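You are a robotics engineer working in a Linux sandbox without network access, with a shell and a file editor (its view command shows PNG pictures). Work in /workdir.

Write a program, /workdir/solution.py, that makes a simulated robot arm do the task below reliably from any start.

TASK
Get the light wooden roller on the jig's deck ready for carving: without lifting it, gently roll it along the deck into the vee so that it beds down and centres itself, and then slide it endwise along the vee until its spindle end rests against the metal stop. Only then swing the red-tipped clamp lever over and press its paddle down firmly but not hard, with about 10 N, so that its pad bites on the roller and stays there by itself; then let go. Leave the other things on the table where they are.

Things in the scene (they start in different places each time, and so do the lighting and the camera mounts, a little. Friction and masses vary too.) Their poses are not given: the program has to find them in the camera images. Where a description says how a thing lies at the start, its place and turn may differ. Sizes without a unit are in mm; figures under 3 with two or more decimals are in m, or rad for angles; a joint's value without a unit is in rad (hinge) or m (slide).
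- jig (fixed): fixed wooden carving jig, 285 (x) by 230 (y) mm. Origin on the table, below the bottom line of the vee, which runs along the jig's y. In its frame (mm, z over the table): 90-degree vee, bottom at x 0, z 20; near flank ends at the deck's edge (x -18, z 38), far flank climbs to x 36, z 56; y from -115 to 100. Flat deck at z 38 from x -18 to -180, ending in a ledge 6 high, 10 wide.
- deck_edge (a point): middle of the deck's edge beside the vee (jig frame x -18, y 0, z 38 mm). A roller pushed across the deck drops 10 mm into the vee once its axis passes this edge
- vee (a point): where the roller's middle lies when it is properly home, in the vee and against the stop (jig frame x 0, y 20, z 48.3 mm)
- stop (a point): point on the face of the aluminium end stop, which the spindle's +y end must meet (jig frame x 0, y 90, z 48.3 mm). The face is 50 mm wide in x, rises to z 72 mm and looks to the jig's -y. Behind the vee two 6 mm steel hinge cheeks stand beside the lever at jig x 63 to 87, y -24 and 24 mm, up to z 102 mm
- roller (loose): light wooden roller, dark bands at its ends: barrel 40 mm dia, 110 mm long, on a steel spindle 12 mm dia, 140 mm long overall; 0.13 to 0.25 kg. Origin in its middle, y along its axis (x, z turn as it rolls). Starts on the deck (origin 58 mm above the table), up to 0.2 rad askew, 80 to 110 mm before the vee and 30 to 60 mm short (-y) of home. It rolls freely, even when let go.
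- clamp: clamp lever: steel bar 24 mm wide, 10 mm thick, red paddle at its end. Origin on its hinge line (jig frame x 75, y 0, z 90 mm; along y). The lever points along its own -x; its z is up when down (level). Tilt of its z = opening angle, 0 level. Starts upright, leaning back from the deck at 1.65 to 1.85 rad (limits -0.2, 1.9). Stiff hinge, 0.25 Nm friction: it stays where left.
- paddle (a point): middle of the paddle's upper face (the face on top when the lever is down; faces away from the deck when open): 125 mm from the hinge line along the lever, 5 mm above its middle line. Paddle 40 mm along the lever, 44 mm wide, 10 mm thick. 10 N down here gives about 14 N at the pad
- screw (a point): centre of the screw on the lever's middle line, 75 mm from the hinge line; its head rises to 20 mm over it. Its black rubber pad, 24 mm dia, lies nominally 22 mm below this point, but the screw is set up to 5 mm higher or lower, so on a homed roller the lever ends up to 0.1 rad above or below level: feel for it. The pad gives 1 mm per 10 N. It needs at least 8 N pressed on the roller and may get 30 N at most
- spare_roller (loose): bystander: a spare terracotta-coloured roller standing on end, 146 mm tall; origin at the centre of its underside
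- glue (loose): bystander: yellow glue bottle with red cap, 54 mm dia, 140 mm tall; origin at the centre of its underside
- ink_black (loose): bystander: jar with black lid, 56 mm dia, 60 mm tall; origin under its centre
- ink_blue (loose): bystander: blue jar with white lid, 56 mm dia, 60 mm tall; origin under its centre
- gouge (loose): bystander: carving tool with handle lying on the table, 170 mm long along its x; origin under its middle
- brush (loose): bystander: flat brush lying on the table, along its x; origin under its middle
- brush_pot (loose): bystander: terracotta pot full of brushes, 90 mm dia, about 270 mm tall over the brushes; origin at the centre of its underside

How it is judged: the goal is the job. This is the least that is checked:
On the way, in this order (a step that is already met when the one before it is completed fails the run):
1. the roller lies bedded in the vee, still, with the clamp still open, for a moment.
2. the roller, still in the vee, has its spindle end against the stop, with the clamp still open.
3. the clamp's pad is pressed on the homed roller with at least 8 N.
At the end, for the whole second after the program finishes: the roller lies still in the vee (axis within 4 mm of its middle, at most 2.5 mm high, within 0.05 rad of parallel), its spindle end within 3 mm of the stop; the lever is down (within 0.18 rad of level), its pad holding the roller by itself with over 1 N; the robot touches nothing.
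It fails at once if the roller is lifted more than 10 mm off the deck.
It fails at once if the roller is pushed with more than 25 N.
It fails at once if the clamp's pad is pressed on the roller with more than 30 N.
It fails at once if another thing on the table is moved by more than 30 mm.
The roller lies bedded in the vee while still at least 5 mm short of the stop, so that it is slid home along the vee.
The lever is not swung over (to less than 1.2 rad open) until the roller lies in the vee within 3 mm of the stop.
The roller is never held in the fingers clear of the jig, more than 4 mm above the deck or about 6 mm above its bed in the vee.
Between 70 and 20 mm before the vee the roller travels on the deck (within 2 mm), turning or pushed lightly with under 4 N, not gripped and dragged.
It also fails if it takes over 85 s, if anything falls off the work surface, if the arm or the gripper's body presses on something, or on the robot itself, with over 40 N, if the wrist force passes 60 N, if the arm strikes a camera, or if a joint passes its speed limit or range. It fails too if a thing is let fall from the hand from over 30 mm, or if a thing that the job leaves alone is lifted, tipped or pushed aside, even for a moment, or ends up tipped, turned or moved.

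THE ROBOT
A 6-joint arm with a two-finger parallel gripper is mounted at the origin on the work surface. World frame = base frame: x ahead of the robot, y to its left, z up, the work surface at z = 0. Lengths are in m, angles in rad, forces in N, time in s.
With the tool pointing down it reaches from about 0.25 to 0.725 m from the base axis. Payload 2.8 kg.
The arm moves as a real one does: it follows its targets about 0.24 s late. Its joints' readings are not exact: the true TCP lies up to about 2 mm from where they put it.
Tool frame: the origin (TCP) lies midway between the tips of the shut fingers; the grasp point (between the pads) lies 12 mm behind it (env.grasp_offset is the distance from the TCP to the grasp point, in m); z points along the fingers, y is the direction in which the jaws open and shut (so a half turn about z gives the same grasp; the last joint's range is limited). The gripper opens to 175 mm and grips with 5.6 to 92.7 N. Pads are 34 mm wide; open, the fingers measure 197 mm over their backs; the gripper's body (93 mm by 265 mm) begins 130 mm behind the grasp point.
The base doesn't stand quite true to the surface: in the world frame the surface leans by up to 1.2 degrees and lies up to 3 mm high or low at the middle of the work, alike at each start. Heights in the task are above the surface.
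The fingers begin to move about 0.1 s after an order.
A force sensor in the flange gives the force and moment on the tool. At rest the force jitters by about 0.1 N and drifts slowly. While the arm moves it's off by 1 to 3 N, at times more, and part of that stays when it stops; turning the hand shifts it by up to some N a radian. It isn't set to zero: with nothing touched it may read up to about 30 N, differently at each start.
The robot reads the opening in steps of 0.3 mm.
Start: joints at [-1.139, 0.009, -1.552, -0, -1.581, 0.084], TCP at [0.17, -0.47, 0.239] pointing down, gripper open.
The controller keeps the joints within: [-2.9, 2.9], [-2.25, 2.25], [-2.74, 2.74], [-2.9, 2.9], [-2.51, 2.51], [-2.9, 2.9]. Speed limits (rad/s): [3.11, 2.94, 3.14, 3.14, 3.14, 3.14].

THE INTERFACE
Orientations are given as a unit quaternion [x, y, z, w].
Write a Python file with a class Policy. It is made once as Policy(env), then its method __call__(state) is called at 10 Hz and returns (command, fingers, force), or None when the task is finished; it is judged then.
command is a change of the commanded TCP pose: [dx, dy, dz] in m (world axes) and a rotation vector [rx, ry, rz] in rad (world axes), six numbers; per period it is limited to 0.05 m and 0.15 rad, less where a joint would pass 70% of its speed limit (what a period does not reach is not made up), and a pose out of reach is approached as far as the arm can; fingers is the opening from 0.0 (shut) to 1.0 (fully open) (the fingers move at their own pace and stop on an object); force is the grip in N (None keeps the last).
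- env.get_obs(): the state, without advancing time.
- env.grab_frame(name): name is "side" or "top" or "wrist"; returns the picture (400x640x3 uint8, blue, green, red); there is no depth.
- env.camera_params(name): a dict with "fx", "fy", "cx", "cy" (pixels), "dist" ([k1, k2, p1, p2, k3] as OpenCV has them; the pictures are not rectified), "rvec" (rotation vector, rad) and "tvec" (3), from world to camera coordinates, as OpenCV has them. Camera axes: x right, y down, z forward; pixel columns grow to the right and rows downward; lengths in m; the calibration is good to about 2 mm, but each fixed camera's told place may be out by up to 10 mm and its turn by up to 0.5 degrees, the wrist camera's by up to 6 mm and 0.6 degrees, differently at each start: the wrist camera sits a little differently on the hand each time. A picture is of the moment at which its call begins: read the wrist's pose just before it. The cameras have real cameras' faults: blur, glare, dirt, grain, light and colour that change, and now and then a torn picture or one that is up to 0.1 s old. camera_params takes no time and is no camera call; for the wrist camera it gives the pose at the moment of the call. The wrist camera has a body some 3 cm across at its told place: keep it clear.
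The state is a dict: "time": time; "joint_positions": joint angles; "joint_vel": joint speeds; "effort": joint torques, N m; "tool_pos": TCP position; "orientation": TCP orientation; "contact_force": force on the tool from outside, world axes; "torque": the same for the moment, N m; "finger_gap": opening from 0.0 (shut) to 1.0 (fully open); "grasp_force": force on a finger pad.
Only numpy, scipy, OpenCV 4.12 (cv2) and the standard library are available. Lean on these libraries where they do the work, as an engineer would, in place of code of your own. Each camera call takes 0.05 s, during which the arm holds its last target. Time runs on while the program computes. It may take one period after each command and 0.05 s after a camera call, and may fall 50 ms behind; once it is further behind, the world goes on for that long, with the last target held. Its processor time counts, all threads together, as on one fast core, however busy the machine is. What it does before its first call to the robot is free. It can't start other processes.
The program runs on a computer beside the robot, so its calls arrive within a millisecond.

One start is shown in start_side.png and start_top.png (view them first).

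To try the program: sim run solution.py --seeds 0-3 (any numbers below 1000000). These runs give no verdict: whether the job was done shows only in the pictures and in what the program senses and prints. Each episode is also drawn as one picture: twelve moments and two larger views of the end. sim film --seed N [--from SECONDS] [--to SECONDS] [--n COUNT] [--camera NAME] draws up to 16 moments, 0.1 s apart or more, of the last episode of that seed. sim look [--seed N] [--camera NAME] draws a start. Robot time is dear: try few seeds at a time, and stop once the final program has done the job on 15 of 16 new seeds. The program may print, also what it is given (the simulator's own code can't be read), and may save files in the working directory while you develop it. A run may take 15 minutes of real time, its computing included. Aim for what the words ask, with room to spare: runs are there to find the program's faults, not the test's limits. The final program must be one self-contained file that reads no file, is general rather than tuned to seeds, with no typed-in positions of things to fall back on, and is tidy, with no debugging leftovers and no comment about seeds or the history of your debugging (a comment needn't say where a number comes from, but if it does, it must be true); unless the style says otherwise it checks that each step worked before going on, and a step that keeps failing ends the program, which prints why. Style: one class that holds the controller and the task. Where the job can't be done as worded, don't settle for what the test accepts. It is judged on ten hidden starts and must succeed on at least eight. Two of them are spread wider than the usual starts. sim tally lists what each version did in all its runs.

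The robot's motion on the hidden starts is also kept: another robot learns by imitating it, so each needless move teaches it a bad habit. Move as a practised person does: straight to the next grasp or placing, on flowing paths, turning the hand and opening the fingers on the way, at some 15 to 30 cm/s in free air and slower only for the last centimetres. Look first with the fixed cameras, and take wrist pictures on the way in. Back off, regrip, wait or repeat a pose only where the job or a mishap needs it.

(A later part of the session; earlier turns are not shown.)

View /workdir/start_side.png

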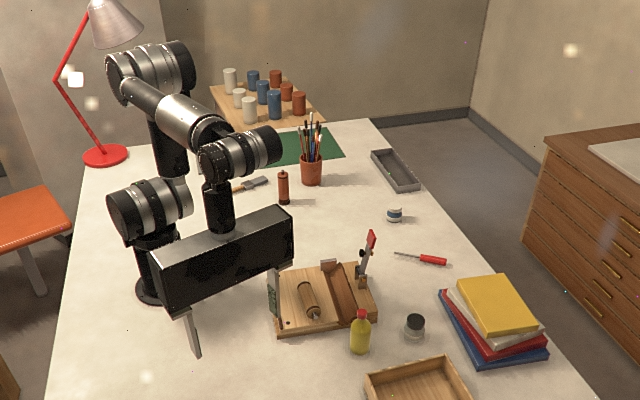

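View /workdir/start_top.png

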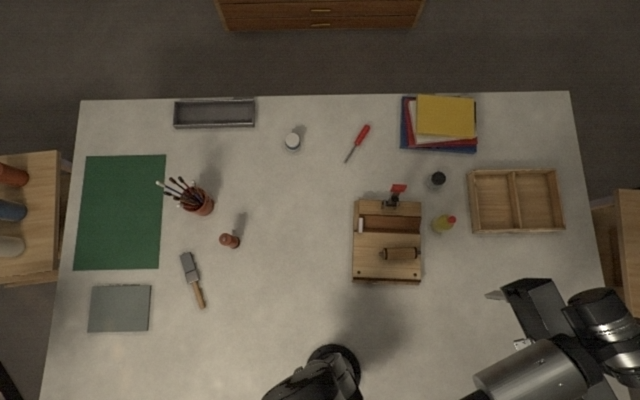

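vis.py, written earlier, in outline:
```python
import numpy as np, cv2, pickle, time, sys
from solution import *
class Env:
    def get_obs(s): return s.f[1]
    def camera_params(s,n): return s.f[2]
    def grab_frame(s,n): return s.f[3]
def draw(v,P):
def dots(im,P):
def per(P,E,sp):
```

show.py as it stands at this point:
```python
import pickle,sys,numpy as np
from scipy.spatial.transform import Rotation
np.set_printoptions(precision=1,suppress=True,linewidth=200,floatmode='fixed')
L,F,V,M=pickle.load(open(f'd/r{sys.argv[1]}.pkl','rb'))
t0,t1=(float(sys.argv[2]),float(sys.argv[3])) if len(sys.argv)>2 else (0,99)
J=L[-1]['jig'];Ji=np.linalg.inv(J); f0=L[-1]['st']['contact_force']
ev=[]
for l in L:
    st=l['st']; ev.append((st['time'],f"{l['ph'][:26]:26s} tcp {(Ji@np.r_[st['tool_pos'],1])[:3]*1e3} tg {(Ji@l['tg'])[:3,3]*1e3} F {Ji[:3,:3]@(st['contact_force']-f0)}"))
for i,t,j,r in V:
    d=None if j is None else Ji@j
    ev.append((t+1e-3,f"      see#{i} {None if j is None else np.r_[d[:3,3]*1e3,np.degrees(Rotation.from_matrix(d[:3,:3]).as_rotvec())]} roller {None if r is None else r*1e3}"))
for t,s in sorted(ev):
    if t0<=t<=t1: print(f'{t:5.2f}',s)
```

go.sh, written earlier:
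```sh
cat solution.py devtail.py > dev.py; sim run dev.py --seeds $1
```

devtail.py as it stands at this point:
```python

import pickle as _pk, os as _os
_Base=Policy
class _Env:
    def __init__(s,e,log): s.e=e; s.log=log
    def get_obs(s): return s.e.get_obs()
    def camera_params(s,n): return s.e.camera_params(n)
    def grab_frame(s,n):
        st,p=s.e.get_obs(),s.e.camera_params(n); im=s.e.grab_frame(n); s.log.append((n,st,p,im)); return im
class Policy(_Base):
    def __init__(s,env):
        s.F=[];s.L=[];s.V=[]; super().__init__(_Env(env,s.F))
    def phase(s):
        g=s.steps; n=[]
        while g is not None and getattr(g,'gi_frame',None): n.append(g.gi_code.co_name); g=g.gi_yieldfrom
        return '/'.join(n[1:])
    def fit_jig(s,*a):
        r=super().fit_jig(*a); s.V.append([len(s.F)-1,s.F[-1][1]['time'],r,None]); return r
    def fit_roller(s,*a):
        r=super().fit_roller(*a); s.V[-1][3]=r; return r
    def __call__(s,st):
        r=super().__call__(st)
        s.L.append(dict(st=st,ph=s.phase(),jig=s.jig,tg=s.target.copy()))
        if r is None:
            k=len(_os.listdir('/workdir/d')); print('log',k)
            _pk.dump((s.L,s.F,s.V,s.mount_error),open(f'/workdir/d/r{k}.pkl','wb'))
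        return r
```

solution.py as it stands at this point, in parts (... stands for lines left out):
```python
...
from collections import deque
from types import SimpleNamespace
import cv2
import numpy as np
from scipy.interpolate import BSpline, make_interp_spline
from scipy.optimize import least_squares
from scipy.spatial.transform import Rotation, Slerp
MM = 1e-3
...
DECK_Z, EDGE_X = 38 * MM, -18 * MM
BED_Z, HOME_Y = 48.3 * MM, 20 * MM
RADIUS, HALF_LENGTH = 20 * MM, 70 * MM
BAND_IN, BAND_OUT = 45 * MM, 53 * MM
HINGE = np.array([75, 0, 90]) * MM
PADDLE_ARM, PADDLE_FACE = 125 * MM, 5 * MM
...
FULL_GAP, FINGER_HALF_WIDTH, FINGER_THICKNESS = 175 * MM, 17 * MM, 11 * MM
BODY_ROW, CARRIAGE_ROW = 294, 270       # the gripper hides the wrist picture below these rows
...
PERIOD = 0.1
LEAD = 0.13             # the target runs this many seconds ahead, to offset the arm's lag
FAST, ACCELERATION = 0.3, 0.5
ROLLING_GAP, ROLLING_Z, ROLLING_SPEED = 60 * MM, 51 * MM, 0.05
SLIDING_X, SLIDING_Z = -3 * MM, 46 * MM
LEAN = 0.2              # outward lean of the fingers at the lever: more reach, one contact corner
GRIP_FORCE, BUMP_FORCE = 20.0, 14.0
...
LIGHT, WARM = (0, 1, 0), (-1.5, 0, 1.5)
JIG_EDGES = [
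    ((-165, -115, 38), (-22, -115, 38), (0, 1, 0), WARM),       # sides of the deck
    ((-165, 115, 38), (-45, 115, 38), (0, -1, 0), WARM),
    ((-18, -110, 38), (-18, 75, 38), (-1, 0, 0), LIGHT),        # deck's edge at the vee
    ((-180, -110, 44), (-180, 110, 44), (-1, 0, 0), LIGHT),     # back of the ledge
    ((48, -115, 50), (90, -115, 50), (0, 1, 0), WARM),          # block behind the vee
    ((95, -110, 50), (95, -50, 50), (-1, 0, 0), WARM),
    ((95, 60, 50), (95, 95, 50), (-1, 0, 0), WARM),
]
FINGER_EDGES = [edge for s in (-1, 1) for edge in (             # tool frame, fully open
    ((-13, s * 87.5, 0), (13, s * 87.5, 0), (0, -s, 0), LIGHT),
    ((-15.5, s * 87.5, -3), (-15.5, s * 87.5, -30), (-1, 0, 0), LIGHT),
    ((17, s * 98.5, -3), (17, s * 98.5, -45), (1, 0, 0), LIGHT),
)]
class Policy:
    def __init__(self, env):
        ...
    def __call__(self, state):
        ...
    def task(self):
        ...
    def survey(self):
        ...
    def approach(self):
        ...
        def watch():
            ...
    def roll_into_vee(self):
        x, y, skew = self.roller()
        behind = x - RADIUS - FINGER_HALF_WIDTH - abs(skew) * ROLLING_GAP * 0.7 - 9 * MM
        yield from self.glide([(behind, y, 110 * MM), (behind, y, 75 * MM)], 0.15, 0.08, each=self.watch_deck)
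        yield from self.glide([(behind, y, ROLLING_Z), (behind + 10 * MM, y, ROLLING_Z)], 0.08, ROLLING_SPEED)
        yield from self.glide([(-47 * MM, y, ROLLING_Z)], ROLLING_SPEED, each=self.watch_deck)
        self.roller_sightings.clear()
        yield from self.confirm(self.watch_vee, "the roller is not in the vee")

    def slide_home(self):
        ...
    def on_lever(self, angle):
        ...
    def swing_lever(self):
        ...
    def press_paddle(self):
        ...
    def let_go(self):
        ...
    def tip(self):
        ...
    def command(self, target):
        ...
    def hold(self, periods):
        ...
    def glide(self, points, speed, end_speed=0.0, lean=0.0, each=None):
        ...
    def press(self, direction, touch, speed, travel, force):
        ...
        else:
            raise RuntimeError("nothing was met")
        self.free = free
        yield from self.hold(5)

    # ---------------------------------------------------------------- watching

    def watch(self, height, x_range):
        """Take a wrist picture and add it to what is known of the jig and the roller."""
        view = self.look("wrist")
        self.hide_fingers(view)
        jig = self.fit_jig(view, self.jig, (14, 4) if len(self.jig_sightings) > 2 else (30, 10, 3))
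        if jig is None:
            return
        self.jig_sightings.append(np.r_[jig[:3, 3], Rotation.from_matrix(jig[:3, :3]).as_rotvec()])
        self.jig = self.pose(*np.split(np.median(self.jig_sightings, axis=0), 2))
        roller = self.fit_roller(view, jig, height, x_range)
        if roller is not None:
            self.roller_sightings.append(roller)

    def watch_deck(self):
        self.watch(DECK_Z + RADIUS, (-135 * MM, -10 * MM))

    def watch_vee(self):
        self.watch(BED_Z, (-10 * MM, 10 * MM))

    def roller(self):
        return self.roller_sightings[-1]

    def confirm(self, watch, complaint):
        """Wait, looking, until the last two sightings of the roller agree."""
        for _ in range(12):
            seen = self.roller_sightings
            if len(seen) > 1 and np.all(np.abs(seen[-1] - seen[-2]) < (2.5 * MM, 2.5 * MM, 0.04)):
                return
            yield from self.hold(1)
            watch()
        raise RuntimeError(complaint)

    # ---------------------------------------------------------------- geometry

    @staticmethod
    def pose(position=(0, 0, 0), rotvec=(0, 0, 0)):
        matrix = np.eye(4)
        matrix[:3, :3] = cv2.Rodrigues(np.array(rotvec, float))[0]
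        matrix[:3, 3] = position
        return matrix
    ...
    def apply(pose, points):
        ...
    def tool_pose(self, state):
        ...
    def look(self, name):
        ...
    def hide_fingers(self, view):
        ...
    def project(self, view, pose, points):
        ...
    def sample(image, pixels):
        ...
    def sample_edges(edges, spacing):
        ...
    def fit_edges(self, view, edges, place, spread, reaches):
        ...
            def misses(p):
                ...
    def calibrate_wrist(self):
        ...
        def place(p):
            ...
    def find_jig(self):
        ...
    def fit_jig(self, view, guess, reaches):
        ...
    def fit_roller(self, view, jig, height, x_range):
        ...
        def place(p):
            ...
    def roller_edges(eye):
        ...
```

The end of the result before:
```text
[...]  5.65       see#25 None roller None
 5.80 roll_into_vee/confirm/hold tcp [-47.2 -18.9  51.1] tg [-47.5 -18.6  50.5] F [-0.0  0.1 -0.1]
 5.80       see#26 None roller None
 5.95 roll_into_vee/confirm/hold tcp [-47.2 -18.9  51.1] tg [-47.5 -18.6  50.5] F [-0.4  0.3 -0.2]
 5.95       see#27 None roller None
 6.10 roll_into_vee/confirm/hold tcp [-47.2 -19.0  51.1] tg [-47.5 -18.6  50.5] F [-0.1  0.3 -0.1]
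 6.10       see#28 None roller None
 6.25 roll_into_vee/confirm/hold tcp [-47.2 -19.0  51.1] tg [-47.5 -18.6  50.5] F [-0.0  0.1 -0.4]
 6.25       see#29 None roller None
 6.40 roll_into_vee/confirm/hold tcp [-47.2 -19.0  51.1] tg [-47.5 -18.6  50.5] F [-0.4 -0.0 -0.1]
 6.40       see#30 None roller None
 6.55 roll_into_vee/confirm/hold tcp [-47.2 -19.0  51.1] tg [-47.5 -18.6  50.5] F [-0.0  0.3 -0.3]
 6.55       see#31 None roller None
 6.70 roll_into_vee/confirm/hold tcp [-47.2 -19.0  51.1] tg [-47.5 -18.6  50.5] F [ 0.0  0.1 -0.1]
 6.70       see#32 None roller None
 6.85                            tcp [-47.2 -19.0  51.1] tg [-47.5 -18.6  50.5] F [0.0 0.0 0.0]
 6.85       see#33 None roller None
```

```bash
cd /workdir; cat > rep.py <<'E'
from vis import *
L,F,V,M=pickle.load(open(f'd/r{sys.argv[1]}.pkl','rb')); e=Env(); e.f=F[0]; P=Policy(e); P.mount_error=M; J=L[-1]['jig']
ims=[]
for i in map(int,sys.argv[3:]):
    e.f=F[i]; v=P.look('wrist'); P.hide_fingers(v); j=P.fit_jig(v,J,(14,4)); im=draw(v,P); im=(255*(im/255.)**.7).astype(np.uint8); dots(im,P)
    print(i,round(P.q,2),j is not None and p6(np.linalg.inv(J)@j),per(P,JIG_EDGES,5))
    r=P.fit_roller(v,J if j is None else j,*((0.058,(-.135,-.01)) if sys.argv[2]=='d' else (BED_Z,(-.01,.01)))); print('   ',P.best,P.q,r is not None and r*1e3); dots(im,P)
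    ims.append(im[:600,:1000])
while len(ims)%2: ims.append(ims[0]*0)
cv2.imwrite('v.png',np.vstack([np.hstack(ims[i:i+2]) for i in range(0,len(ims),2)]))
E
python3 rep.py 5 v 18 19 21 25
```

View /workdir/v.png

```text
18 0.75 [ 0.14  0.14 -0.06  0.   -0.01  0.1 ] [ 0.11  0.02 -0.2    nan -0.01   nan   nan]
    0.35 0.75 False
19 0.56 False [-0.02  0.01  0.08   nan  0.02   nan   nan]
    0.35715559124946594 0.3235294117647059 False
21 0.67 [-0.73  0.08 -0.61  0.03  0.11 -0.08] [ 0.25  0.06  0.13   nan -0.33 -0.25  0.24]
    0.6212071776390076 0.29411764705882354 False
25 0.46 False [-0.08 -2.09 -2.09   nan -0.46  0.14  0.89]
    0.7321078777313232 1.0 [  0.25 -24.73  -1.82]
```

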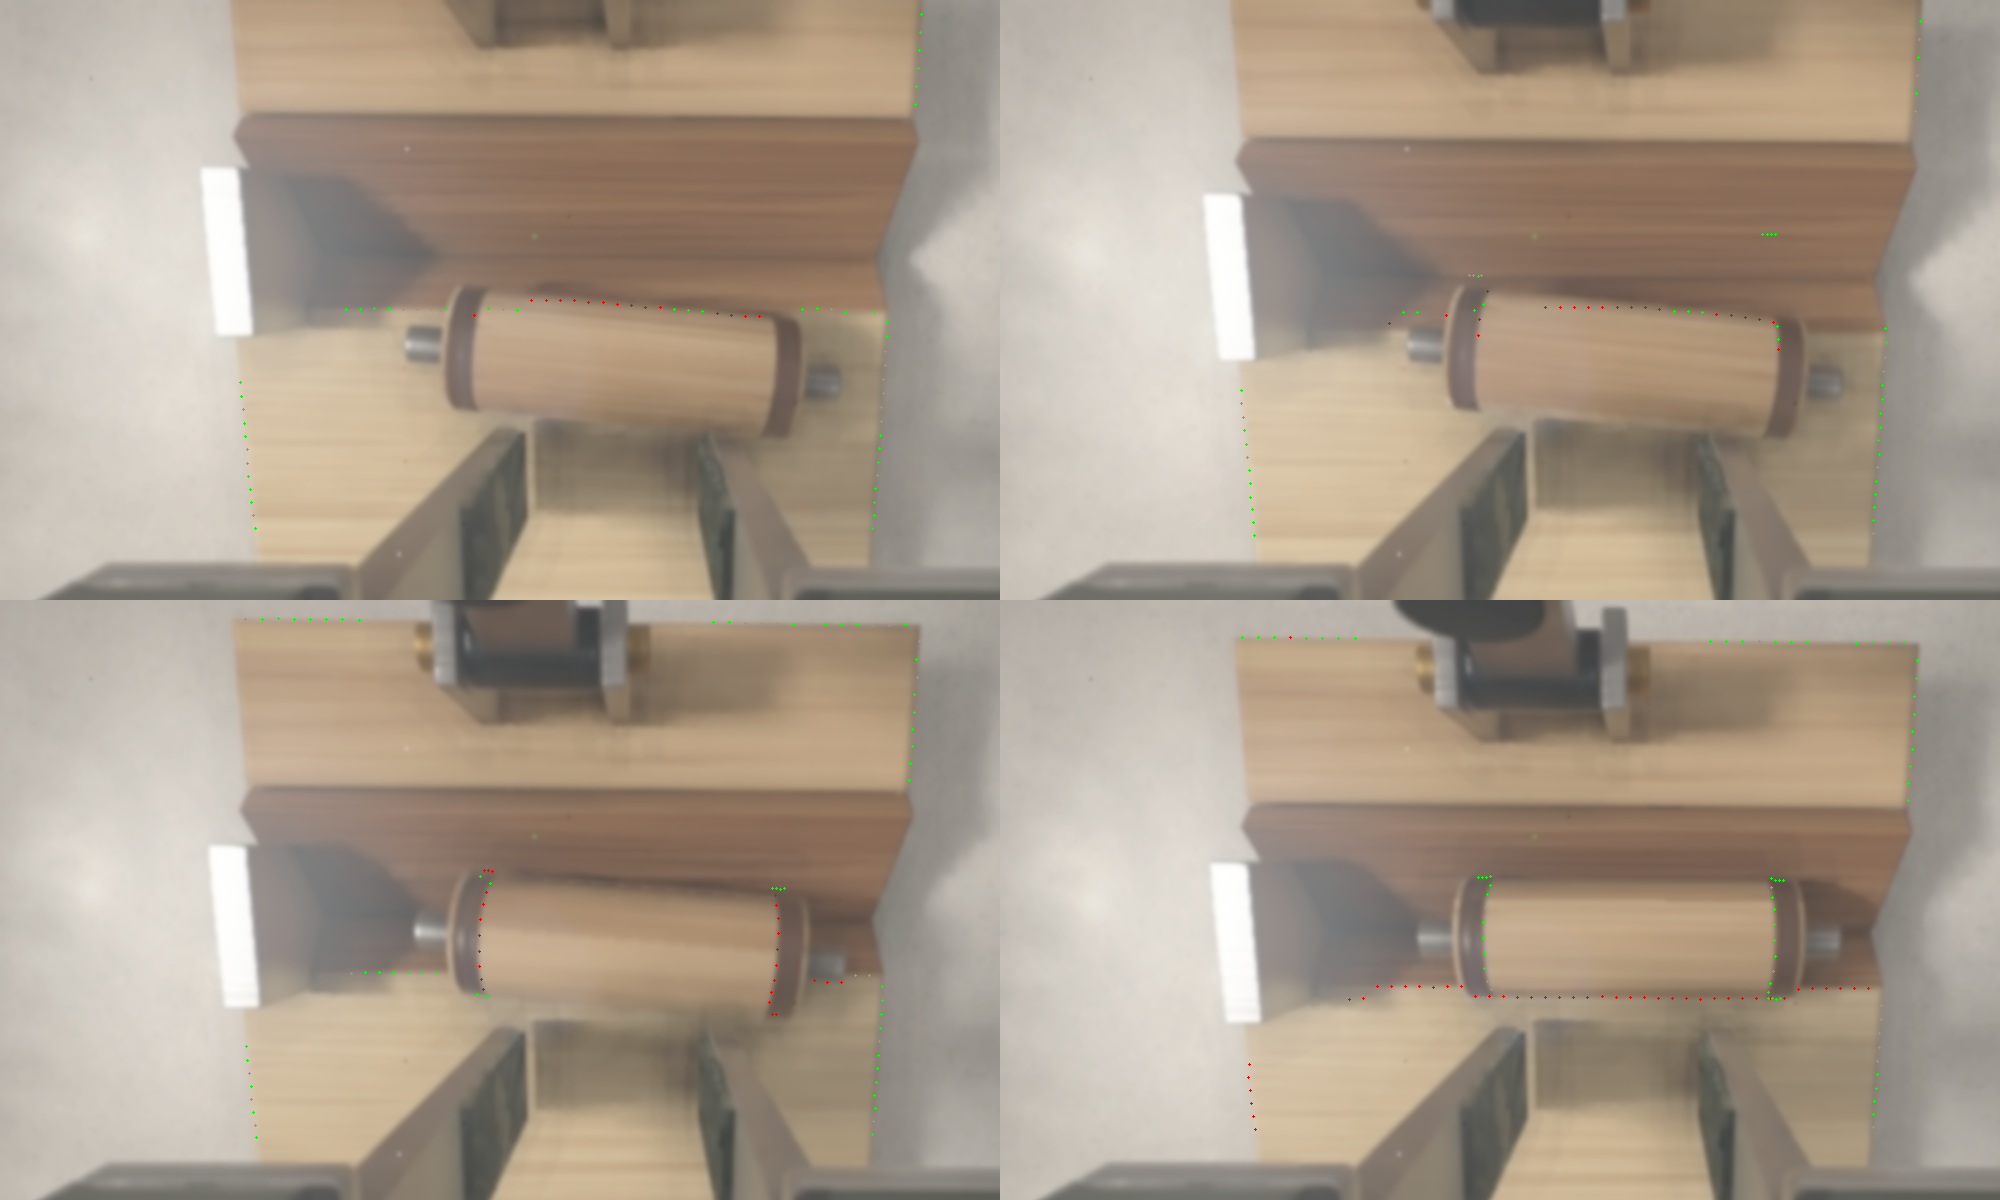

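```bash
cd /workdir; python3 - <<'E'
s=open('solution.py').read()
a=s.index("    def watch(self, height"); b=s.index("    def roller(self)")
s=s[:a]+'''    def watch_deck(self):
        """Take a wrist picture and add it to what is known of the jig and of the roller on its deck."""
        view = self.look("wrist")
        self.hide_fingers(view)
        jig = self.fit_jig(view, self.jig, (14, 4) if len(self.jig_sightings) > 2 else (30, 10, 3))
        if jig is None:
            return
        self.jig_sightings.append(np.r_[jig[:3, 3], Rotation.from_matrix(jig[:3, :3]).as_rotvec()])
        self.jig = self.pose(*np.split(np.median(self.jig_sightings, axis=0), 2))
        self.note_roller(view, jig, DECK_Z + RADIUS, (-145 * MM, -50 * MM))

    def watch_vee(self):
        view = self.look("wrist")
        self.hide_fingers(view)
        self.note_roller(view, self.jig, BED_Z, (-10 * MM, 10 * MM))

    def note_roller(self, view, jig, height, x_range):
        roller = self.fit_roller(view, jig, height, x_range)
        if roller is not None:
            self.roller_sightings.append(roller)

'''+s[b:]
s=s.replace("ROLLING_SPEED, each=self.watch_deck)","ROLLING_SPEED)").replace("0.08, ROLLING_SPEED)","0.08, ROLLING_SPEED, each=self.watch_deck)")
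open('solution.py','w').write(s)
s=open('devtail.py').read()
s=s.replace("s.V[-1][3]=r; return r","s.V.append([len(s.F)-1,s.F[-1][1]['time'],None,r]); return r")
open('devtail.py','w').write(s)
E
sh go.sh 2; python3 show.py 6 4.5 99
```

```text
seed 2: ran (18.75 s)
  peaks (forces smoothed over 0.04 s; joint_speed as a share of its limit): {'wrist_N': 12.96, 'joint_speed': 0.27}
  printed:
    log 6
seed 2 drawn, picture: /workdir/pics/film_7_2.png
1 run
 4.55 roll_into_vee/glide        tcp [-70.1 -18.7  51.7] tg [-53.7 -18.5  51.0] F [-0.5  0.5  0.4]
 4.65 roll_into_vee/glide        tcp [-65.1 -18.7  51.7] tg [-48.7 -18.5  51.0] F [ 0.1 -0.3  0.8]
 4.75 roll_into_vee/glide        tcp [-60.1 -18.8  51.7] tg [-43.7 -18.5  51.0] F [-0.1  0.3  0.4]
 4.85 roll_into_vee/glide        tcp [-55.1 -18.7  51.7] tg [-46.2 -18.5  51.0] F [ 0.1  0.7 -0.4]
 4.95 roll_into_vee/glide        tcp [-50.3 -18.7  51.6] tg [-46.9 -18.5  51.0] F [ 0.2  0.2 -0.3]
 5.05 roll_into_vee/confirm/hold tcp [-47.9 -18.8  51.4] tg [-47.0 -18.5  51.0] F [-0.2  0.2 -0.1]
 5.15 roll_into_vee/confirm/hold tcp [-47.2 -18.8  51.4] tg [-47.0 -18.5  51.0] F [-0.2 -0.1 -0.1]
 5.15       see#11 None roller [  0.6 -23.4   1.0]
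 5.30 slide_home/glide           tcp [-46.9 -18.8  51.7] tg [-47.0 -27.8  51.0] F [-0.2  0.3 -0.1]
 5.30       see#12 None roller [  0.8 -23.4   0.8]
 5.45 slide_home/glide           tcp [-46.7 -19.0  51.8] tg [-46.9 -41.8  51.0] F [-0.1  0.5  0.0]
 5.55 slide_home/glide           tcp [-46.2 -22.0  51.8] tg [-46.6 -60.6  51.0] F [-0.7  1.1  0.1]
 5.65 slide_home/glide           tcp [-45.5 -29.7  51.6] tg [-46.1 -75.7  51.0] F [ 0.0  1.9 -0.4]
 5.75 slide_home/glide           tcp [-45.6 -42.2  51.3] tg [-45.2 -90.7  51.0] F [ 0.9  0.4 -0.1]
 5.85 slide_home/glide           tcp [-45.4 -56.9  51.5] tg [ -43.7 -105.6   51.0] F [-0.2 -0.7  0.2]
 5.95 slide_home/glide           tcp [-44.8 -71.8  51.7] tg [ -41.3 -115.9   51.0] F [-0.4  0.2 -0.5]
 6.05 slide_home/glide           tcp [-44.4 -86.6  51.7] tg [ -38.3 -118.5   51.0] F [-1.3  0.3  1.5]
 6.15 slide_home/glide           tcp [-43.7 -99.8  51.7] tg [ -35.2 -114.1   51.0] F [-0.7  0.6 -0.2]
 6.25 slide_home/glide           tcp [ -41.4 -108.9   52.0] tg [ -23.5 -113.4   50.1] F [ 0.2 -1.7  0.3]
 6.35 slide_home/glide           tcp [ -38.3 -112.6   51.9] tg [  -7.0 -113.4   47.2] F [-0.9  0.8  0.1]
 6.45 slide_home/glide           tcp [ -32.4 -113.2   51.8] tg [   0.9 -110.8   45.3] F [-0.4  0.2  1.0]
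 6.55 slide_home/glide           tcp [ -22.5 -113.1   50.8] tg [   0.2 -104.0   45.4] F [1.0 0.3 0.0]
 6.65 slide_home/glide           tcp [ -12.4 -112.7   48.4] tg [ -2.9 -99.1  46.0] F [ 0.7 -0.6 -1.2]
 6.75 slide_home/glide           tcp [  -6.7 -111.2   46.3] tg [ -3.0 -93.2  46.0] F [ 1.7  0.1 -0.3]
 6.85 slide_home/glide           tcp [  -4.5 -107.0   45.9] tg [ -3.0 -88.2  46.0] F [ 0.9 -0.4  0.5]
 6.95 slide_home/glide           tcp [  -3.7 -101.5   46.4] tg [ -3.0 -83.2  46.0] F [ 0.3 -1.3  0.2]
 7.05 slide_home/glide           tcp [ -3.4 -95.8  46.6] tg [ -3.0 -78.2  46.0] F [-0.3 -0.4 -0.1]
 7.15 slide_home/glide           tcp [ -3.1 -90.4  46.8] tg [ -3.0 -73.2  46.0] F [ 0.5 -0.3  0.5]
 7.25 slide_home/glide           tcp [ -2.7 -85.2  47.0] tg [ -3.0 -68.2  46.0] F [-0.6 -1.1  0.0]
 7.35 slide_home/glide           tcp [ -2.6 -80.2  47.0] tg [ -3.0 -63.2  46.0] F [-1.1 -0.6  0.1]
 7.45 slide_home/glide           tcp [ -2.6 -75.2  46.9] tg [ -3.0 -64.5  46.0] F [ 0.1 -1.3  0.9]
 7.55 slide_home/press           tcp [ -2.6 -70.4  46.8] tg [ -3.0 -65.3  46.0] F [ 0.5 -0.7  1.2]
 7.65 slide_home/press           tcp [ -2.6 -67.4  46.8] tg [ -3.0 -64.5  46.0] F [ 0.3 -1.0  0.9]
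 7.75 slide_home/press           tcp [ -2.6 -66.3  46.7] tg [ -3.0 -63.7  46.0] F [ 0.3 -1.0  0.2]
 7.85 slide_home/press           tcp [ -2.7 -65.8  46.7] tg [ -3.0 -62.9  46.0] F [ 0.2 -1.3  0.6]
 7.95 slide_home/press           tcp [ -2.7 -65.2  46.7] tg [ -3.0 -62.1  46.0] F [ 0.2 -1.2  0.9]
 8.05 slide_home/press           tcp [ -2.7 -64.4  46.6] tg [ -3.0 -61.3  46.0] F [ 0.5 -1.0  1.1]
 8.15 slide_home/press           tcp [ -2.7 -63.6  46.6] tg [ -3.0 -60.5  46.0] F [ 0.8 -1.2  1.2]
 8.25 slide_home/press           tcp [ -2.7 -62.8  46.6] tg [ -3.0 -59.7  46.0] F [ 0.1 -0.9  1.1]
 8.35 slide_home/press           tcp [ -2.7 -62.0  46.6] tg [ -3.0 -58.9  46.0] F [ 0.4 -0.9  1.3]
 8.45 slide_home/press           tcp [ -2.7 -61.1  46.6] tg [ -3.0 -58.1  46.0] F [ 0.8 -1.3  0.8]
 8.55 slide_home/press/hold      tcp [ -2.7 -60.4  46.6] tg [ -3.0 -58.1  46.0] F [ 0.5 -5.5  1.6]
 8.65 slide_home/press/hold      tcp [ -2.7 -60.4  46.6] tg [ -3.0 -58.1  46.0] F [  0.1 -10.1   2.3]
 8.75 slide_home/press/hold      tcp [ -2.7 -60.3  46.6] tg [ -3.0 -58.1  46.0] F [ -0.7 -11.4   2.7]
 8.85 slide_home/press/hold      tcp [ -2.7 -60.3  46.6] tg [ -3.0 -58.1  46.0] F [ -0.9 -12.0   2.9]
 8.95 slide_home/press/hold      tcp [ -2.7 -60.3  46.6] tg [ -3.0 -58.1  46.0] F [ -0.9 -12.4   3.0]
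 9.05 slide_home/confirm/hold    tcp [ -2.7 -60.3  46.6] tg [ -3.0 -58.1  46.0] F [ -0.7 -12.8   3.1]
 9.15 slide_home/confirm/hold    tcp [ -2.7 -60.3  46.6] tg [ -3.0 -58.1  46.0] F [ -0.9 -12.8   3.1]
 9.15       see#13 None roller [ 1.1 20.3 15.1]
 9.30 swing_lever/glide          tcp [ -2.7 -60.3  46.6] tg [ -2.8 -63.0  53.8] F [ -1.1 -12.8   3.0]
 9.30       see#14 None roller [ 1.0 20.4 16.8]
 9.45 swing_lever/glide          tcp [ -2.7 -60.3  46.7] tg [ -2.2 -66.8  67.5] F [ -2.4 -12.8   1.0]
 9.55 swing_lever/glide          tcp [ -2.7 -60.4  47.8] tg [ -1.4 -68.4  86.7] F [ 0.4 -7.2 -2.5]
 9.65 swing_lever/glide          tcp [ -2.8 -61.0  53.7] tg [ -0.6 -67.9 105.1] F [ 1.4 -0.2 -1.3]
 9.75 swing_lever/glide          tcp [ -2.0 -63.5  66.7] tg [  6.4 -67.6 118.2] F [ 1.2 -0.7 -1.4]
 9.85 swing_lever/glide          tcp [ -0.3 -65.4  83.3] tg [ 22.5 -67.4 136.9] F [ 0.1  0.2 -0.3]
 9.95 swing_lever/glide          tcp [  3.2 -66.1  99.7] tg [ 45.1 -66.9 155.8] F [-0.7 -0.9 -0.5]
10.05 swing_lever/glide          tcp [ 11.2 -65.9 116.4] tg [ 66.2 -66.2 169.8] F [-0.7  0.2  1.4]
10.15 swing_lever/glide          tcp [ 25.7 -65.4 135.4] tg [ 87.4 -65.4 183.2] F [-1.0  0.0 -0.0]
10.25 swing_lever/glide          tcp [ 43.5 -65.1 152.3] tg [108.7 -63.6 196.2] F [ 0.4 -2.0  1.0]
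10.35 swing_lever/glide          tcp [ 62.5 -64.5 167.2] tg [129.7 -60.4 206.7] F [-0.1 -0.4 -0.2]
10.45 swing_lever/glide          tcp [ 82.6 -63.5 181.4] tg [144.2 -56.2 210.2] F [-0.6  0.1  0.3]
10.55 swing_lever/glide          tcp [102.9 -62.3 194.2] tg [156.2 -49.5 209.4] F [0.7 1.0 0.1]
10.65 swing_lever/glide          tcp [120.5 -61.2 203.4] tg [160.8 -39.4 210.4] F [ 1.3  0.4 -0.2]
10.75 swing_lever/glide          tcp [135.1 -58.0 208.5] tg [162.4 -26.3 210.7] F [0.9 0.3 0.4]
10.85 swing_lever/glide          tcp [146.7 -51.8 210.9] tg [160.0  -8.3 210.2] F [ 0.3 -1.6  1.1]
10.95 swing_lever/glide          tcp [154.1 -41.9 211.2] tg [154.3   2.6 210.0] F [ 1.0 -1.3  1.0]
11.05 swing_lever/glide          tcp [157.2 -28.5 210.9] tg [146.7   3.8 210.0] F [0.4 0.5 1.7]
11.15 swing_lever/glide          tcp [157.0 -14.6 210.9] tg [136.6   1.8 210.0] F [-0.2  1.2  1.0]
11.25 swing_lever/glide          tcp [153.9  -4.9 210.0] tg [120.0  -0.1 216.8] F [0.1 0.9 0.1]
11.35 swing_lever/glide          tcp [146.4  -1.0 209.5] tg [103.4   0.1 220.6] F [ 0.3  0.1 -0.9]
11.45 swing_lever/glide          tcp [135.8  -0.4 212.2] tg [ 89.9   0.0 222.1] F [0.9 0.3 0.6]
11.55 swing_lever/glide          tcp [123.6  -0.2 216.7] tg [ 73.6  -0.0 220.5] F [0.7 0.1 1.1]
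11.65 swing_lever/glide          tcp [110.5  -0.1 220.3] tg [ 58.8  -0.0 217.5] F [ 3.8 -0.4 -0.6]
11.75 swing_lever/glide          tcp [ 95.7  -0.1 221.7] tg [ 44.4   0.0 212.8] F [3.1 1.0 0.3]
11.85 swing_lever/glide          tcp [ 79.8  -0.2 221.0] tg [ 30.6  -0.0 206.4] F [ 3.0 -0.8  0.5]
11.95 swing_lever/glide          tcp [ 65.1  -0.2 218.8] tg [ 17.7   0.0 198.4] F [2.9 0.2 1.9]
12.05 swing_lever/glide          tcp [ 50.8  -0.2 214.8] tg [  5.9   0.0 188.9] F [ 2.4 -0.1  0.6]
12.15 swing_lever/glide          tcp [ 37.0  -0.2 209.2] tg [ -4.8  -0.0 178.1] F [2.3 1.1 0.8]
12.25 swing_lever/glide          tcp [ 23.9  -0.3 201.9] tg [-14.1  -0.0 166.2] F [ 2.4 -0.2  1.8]
12.35 swing_lever/glide          tcp [ 11.8  -0.2 193.1] tg [-22.0   0.0 153.2] F [0.4 0.3 3.5]
12.45 swing_lever/glide          tcp [  0.8  -0.2 182.8] tg [-28.2  -0.0 139.4] F [0.4 0.1 3.2]
12.55 swing_lever/glide          tcp [ -8.8  -0.2 171.3] tg [-32.8   0.0 124.9] F [ 0.4 -0.9  2.2]
12.65 swing_lever/glide          tcp [-17.0  -0.2 158.7] tg [-34.0   0.0 115.6] F [-0.3 -0.2  3.5]
12.75 swing_lever/glide          tcp [-23.8  -0.2 145.4] tg [-34.3   0.0 113.1] F [0.3 1.1 2.7]
12.85 swing_lever/glide          tcp [-28.5  -0.1 133.2] tg [-33.6  -0.0 115.6] F [-0.8  2.4  2.0]
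12.95 press_paddle/press         tcp [-31.2  -0.2 124.3] tg [-33.1  -0.0 116.2] F [1.0 0.1 0.7]
13.05 press_paddle/press         tcp [-32.3  -0.3 119.9] tg [-33.1  -0.0 115.0] F [0.6 1.3 0.8]
13.15 press_paddle/press         tcp [-32.5  -0.3 118.5] tg [-33.1  -0.0 113.8] F [0.2 0.6 1.6]
13.25 press_paddle/press         tcp [-32.6  -0.3 117.6] tg [-33.1   0.0 112.6] F [-1.0  0.8  2.1]
13.35 press_paddle/press         tcp [-32.6  -0.3 116.8] tg [-33.1   0.0 111.4] F [-0.7  0.1  1.2]
13.45 press_paddle/press         tcp [-32.5  -0.3 115.9] tg [-33.1   0.0 110.2] F [-1.1 -0.3  1.7]
13.55 press_paddle/press         tcp [-32.5  -0.2 114.9] tg [-33.1   0.0 109.0] F [-1.0 -0.1  1.6]
13.65 press_paddle/press         tcp [-32.7  -0.2 113.3] tg [-33.1   0.0 107.8] F [-0.5  0.2  2.1]
13.75 press_paddle/press         tcp [-32.8  -0.2 111.7] tg [-33.1   0.0 106.6] F [-0.6  0.2  1.4]
13.85 press_paddle/press         tcp [-32.9  -0.2 110.2] tg [-33.1   0.0 105.4] F [-0.4 -0.4  1.4]
13.95 press_paddle/press         tcp [-32.9  -0.3 108.9] tg [-33.1   0.0 104.2] F [-0.7  0.5  1.5]
14.05 press_paddle/press         tcp [-32.9  -0.3 107.7] tg [-33.1   0.0 103.0] F [-0.4  0.5  1.9]
14.15 press_paddle/press         tcp [-32.9  -0.3 106.5] tg [-33.1   0.0 101.8] F [-0.4  0.5  1.7]
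14.25 press_paddle/press         tcp [-33.0  -0.3 105.2] tg [-33.1   0.0 100.6] F [-0.6  0.5  1.5]
14.35 press_paddle/press         tcp [-33.0  -0.3 104.0] tg [-33.1   0.0  99.4] F [-0.9  0.2  1.5]
14.45 press_paddle/press         tcp [-33.0  -0.3 102.8] tg [-33.1   0.0  98.2] F [-0.7  0.4  1.7]
14.55 press_paddle/press         tcp [-33.0  -0.3 101.6] tg [-33.1   0.0  97.0] F [-1.2  0.3  1.2]
14.65 press_paddle/press         tcp [-33.0  -0.3 100.4] tg [-33.1   0.0  95.8] F [-0.8  0.5  2.0]
14.75 press_paddle/press         tcp [-33.0  -0.3  99.2] tg [-33.1   0.0  94.6] F [-0.4  0.2  1.8]
14.85 press_paddle/press         tcp [-33.0  -0.3  98.0] tg [-33.1   0.0  93.4] F [-1.1  0.3  1.2]
14.95 press_paddle/press         tcp [-33.0  -0.3  96.8] tg [-33.1   0.0  92.2] F [-1.2  0.1  1.6]
15.05 press_paddle/press/hold    tcp [-33.0  -0.3  95.8] tg [-33.1   0.0  92.2] F [-2.3  0.6  4.9]
15.15 press_paddle/press/hold    tcp [-33.0  -0.3  94.8] tg [-33.1   0.0  92.2] F [-4.0  0.8  8.0]
15.25 press_paddle/press/hold    tcp [-33.0  -0.3  94.2] tg [-33.1   0.0  92.2] F [-4.9  0.7  9.6]
15.35 press_paddle/press/hold    tcp [-33.0  -0.3  93.9] tg [-33.1   0.0  92.2] F [-5.6  0.7 10.5]
15.45 press_paddle/press/hold    tcp [-33.0  -0.3  93.8] tg [-33.1   0.0  92.2] F [-5.2  0.5 11.6]
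15.55 press_paddle/hold          tcp [-33.0  -0.3  93.7] tg [-33.1   0.0  92.2] F [-5.5  0.8 11.7]
15.65 press_paddle/hold          tcp [-33.0  -0.3  93.7] tg [-33.1   0.0  92.2] F [-5.6  0.9 11.7]
15.75 press_paddle/hold          tcp [-33.0  -0.3  93.7] tg [-33.1   0.0  92.2] F [-5.9  0.7 11.8]
15.85 press_paddle/hold          tcp [-33.0  -0.3  93.7] tg [-33.1   0.0  92.2] F [-5.9  0.6 12.1]
15.95 let_go/glide               tcp [-32.9  -0.3  93.7] tg [-33.1  -0.1 101.5] F [-5.7  0.6 11.9]
16.05 let_go/glide               tcp [-33.0  -0.3  93.7] tg [-33.0  -0.1 115.5] F [-5.8  0.7 11.9]
16.15 let_go/glide               tcp [-33.1  -0.4  94.2] tg [-33.0  -0.2 134.5] F [-0.9  1.6  4.2]
16.25 let_go/glide               tcp [-34.2  -1.0  99.8] tg [-32.9  -0.3 144.8] F [-0.4 -0.2 -1.4]
16.35 let_go/glide               tcp [-33.4  -1.1 113.1] tg [-32.9  -0.3 147.9] F [1.4 0.3 1.3]
16.45 let_go/glide               tcp [-31.8  -0.9 128.0] tg [-32.9  -0.3 145.9] F [ 0.0 -0.0  0.4]
16.55 let_go/glide               tcp [-31.4  -0.6 138.1] tg [-32.9  -0.3 143.8] F [ 0.5 -0.5  1.0]
16.65 let_go/hold                tcp [-31.9  -0.4 142.6] tg [-32.9  -0.3 143.7] F [0.0 0.0 0.9]
16.75 let_go/hold                tcp [-32.6  -0.4 143.6] tg [-32.9  -0.3 143.7] F [-0.1 -0.1  0.4]
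16.85 let_go/hold                tcp [-33.0  -0.4 143.6] tg [-32.9  -0.3 143.7] F [ 0.1 -0.2  0.2]
16.95 let_go/hold                tcp [-33.0  -0.4 143.7] tg [-32.9  -0.3 143.7] F [ 0.1 -0.1 -0.1]
17.05 let_go/hold                tcp [-33.0  -0.3 143.9] tg [-32.9  -0.3 143.7] F [ 0.1 -0.1 -0.0]
17.15 let_go/hold                tcp [-32.9  -0.2 144.1] tg [-32.9  -0.3 143.7] F [-0.2  0.2  0.0]
17.25 let_go/hold                tcp [-32.9  -0.2 144.2] tg [-32.9  -0.3 143.7] F [ 0.1  0.1 -0.2]
17.35 let_go/hold                tcp [-32.9  -0.2 144.2] tg [-32.9  -0.3 143.7] F [0.1 0.2 0.1]
17.45                            tcp [-32.9  -0.2 144.2] tg [-32.9  -0.3 143.7] F [0.0 0.0 0.0]
```

View /workdir/pics/film_7_2.png

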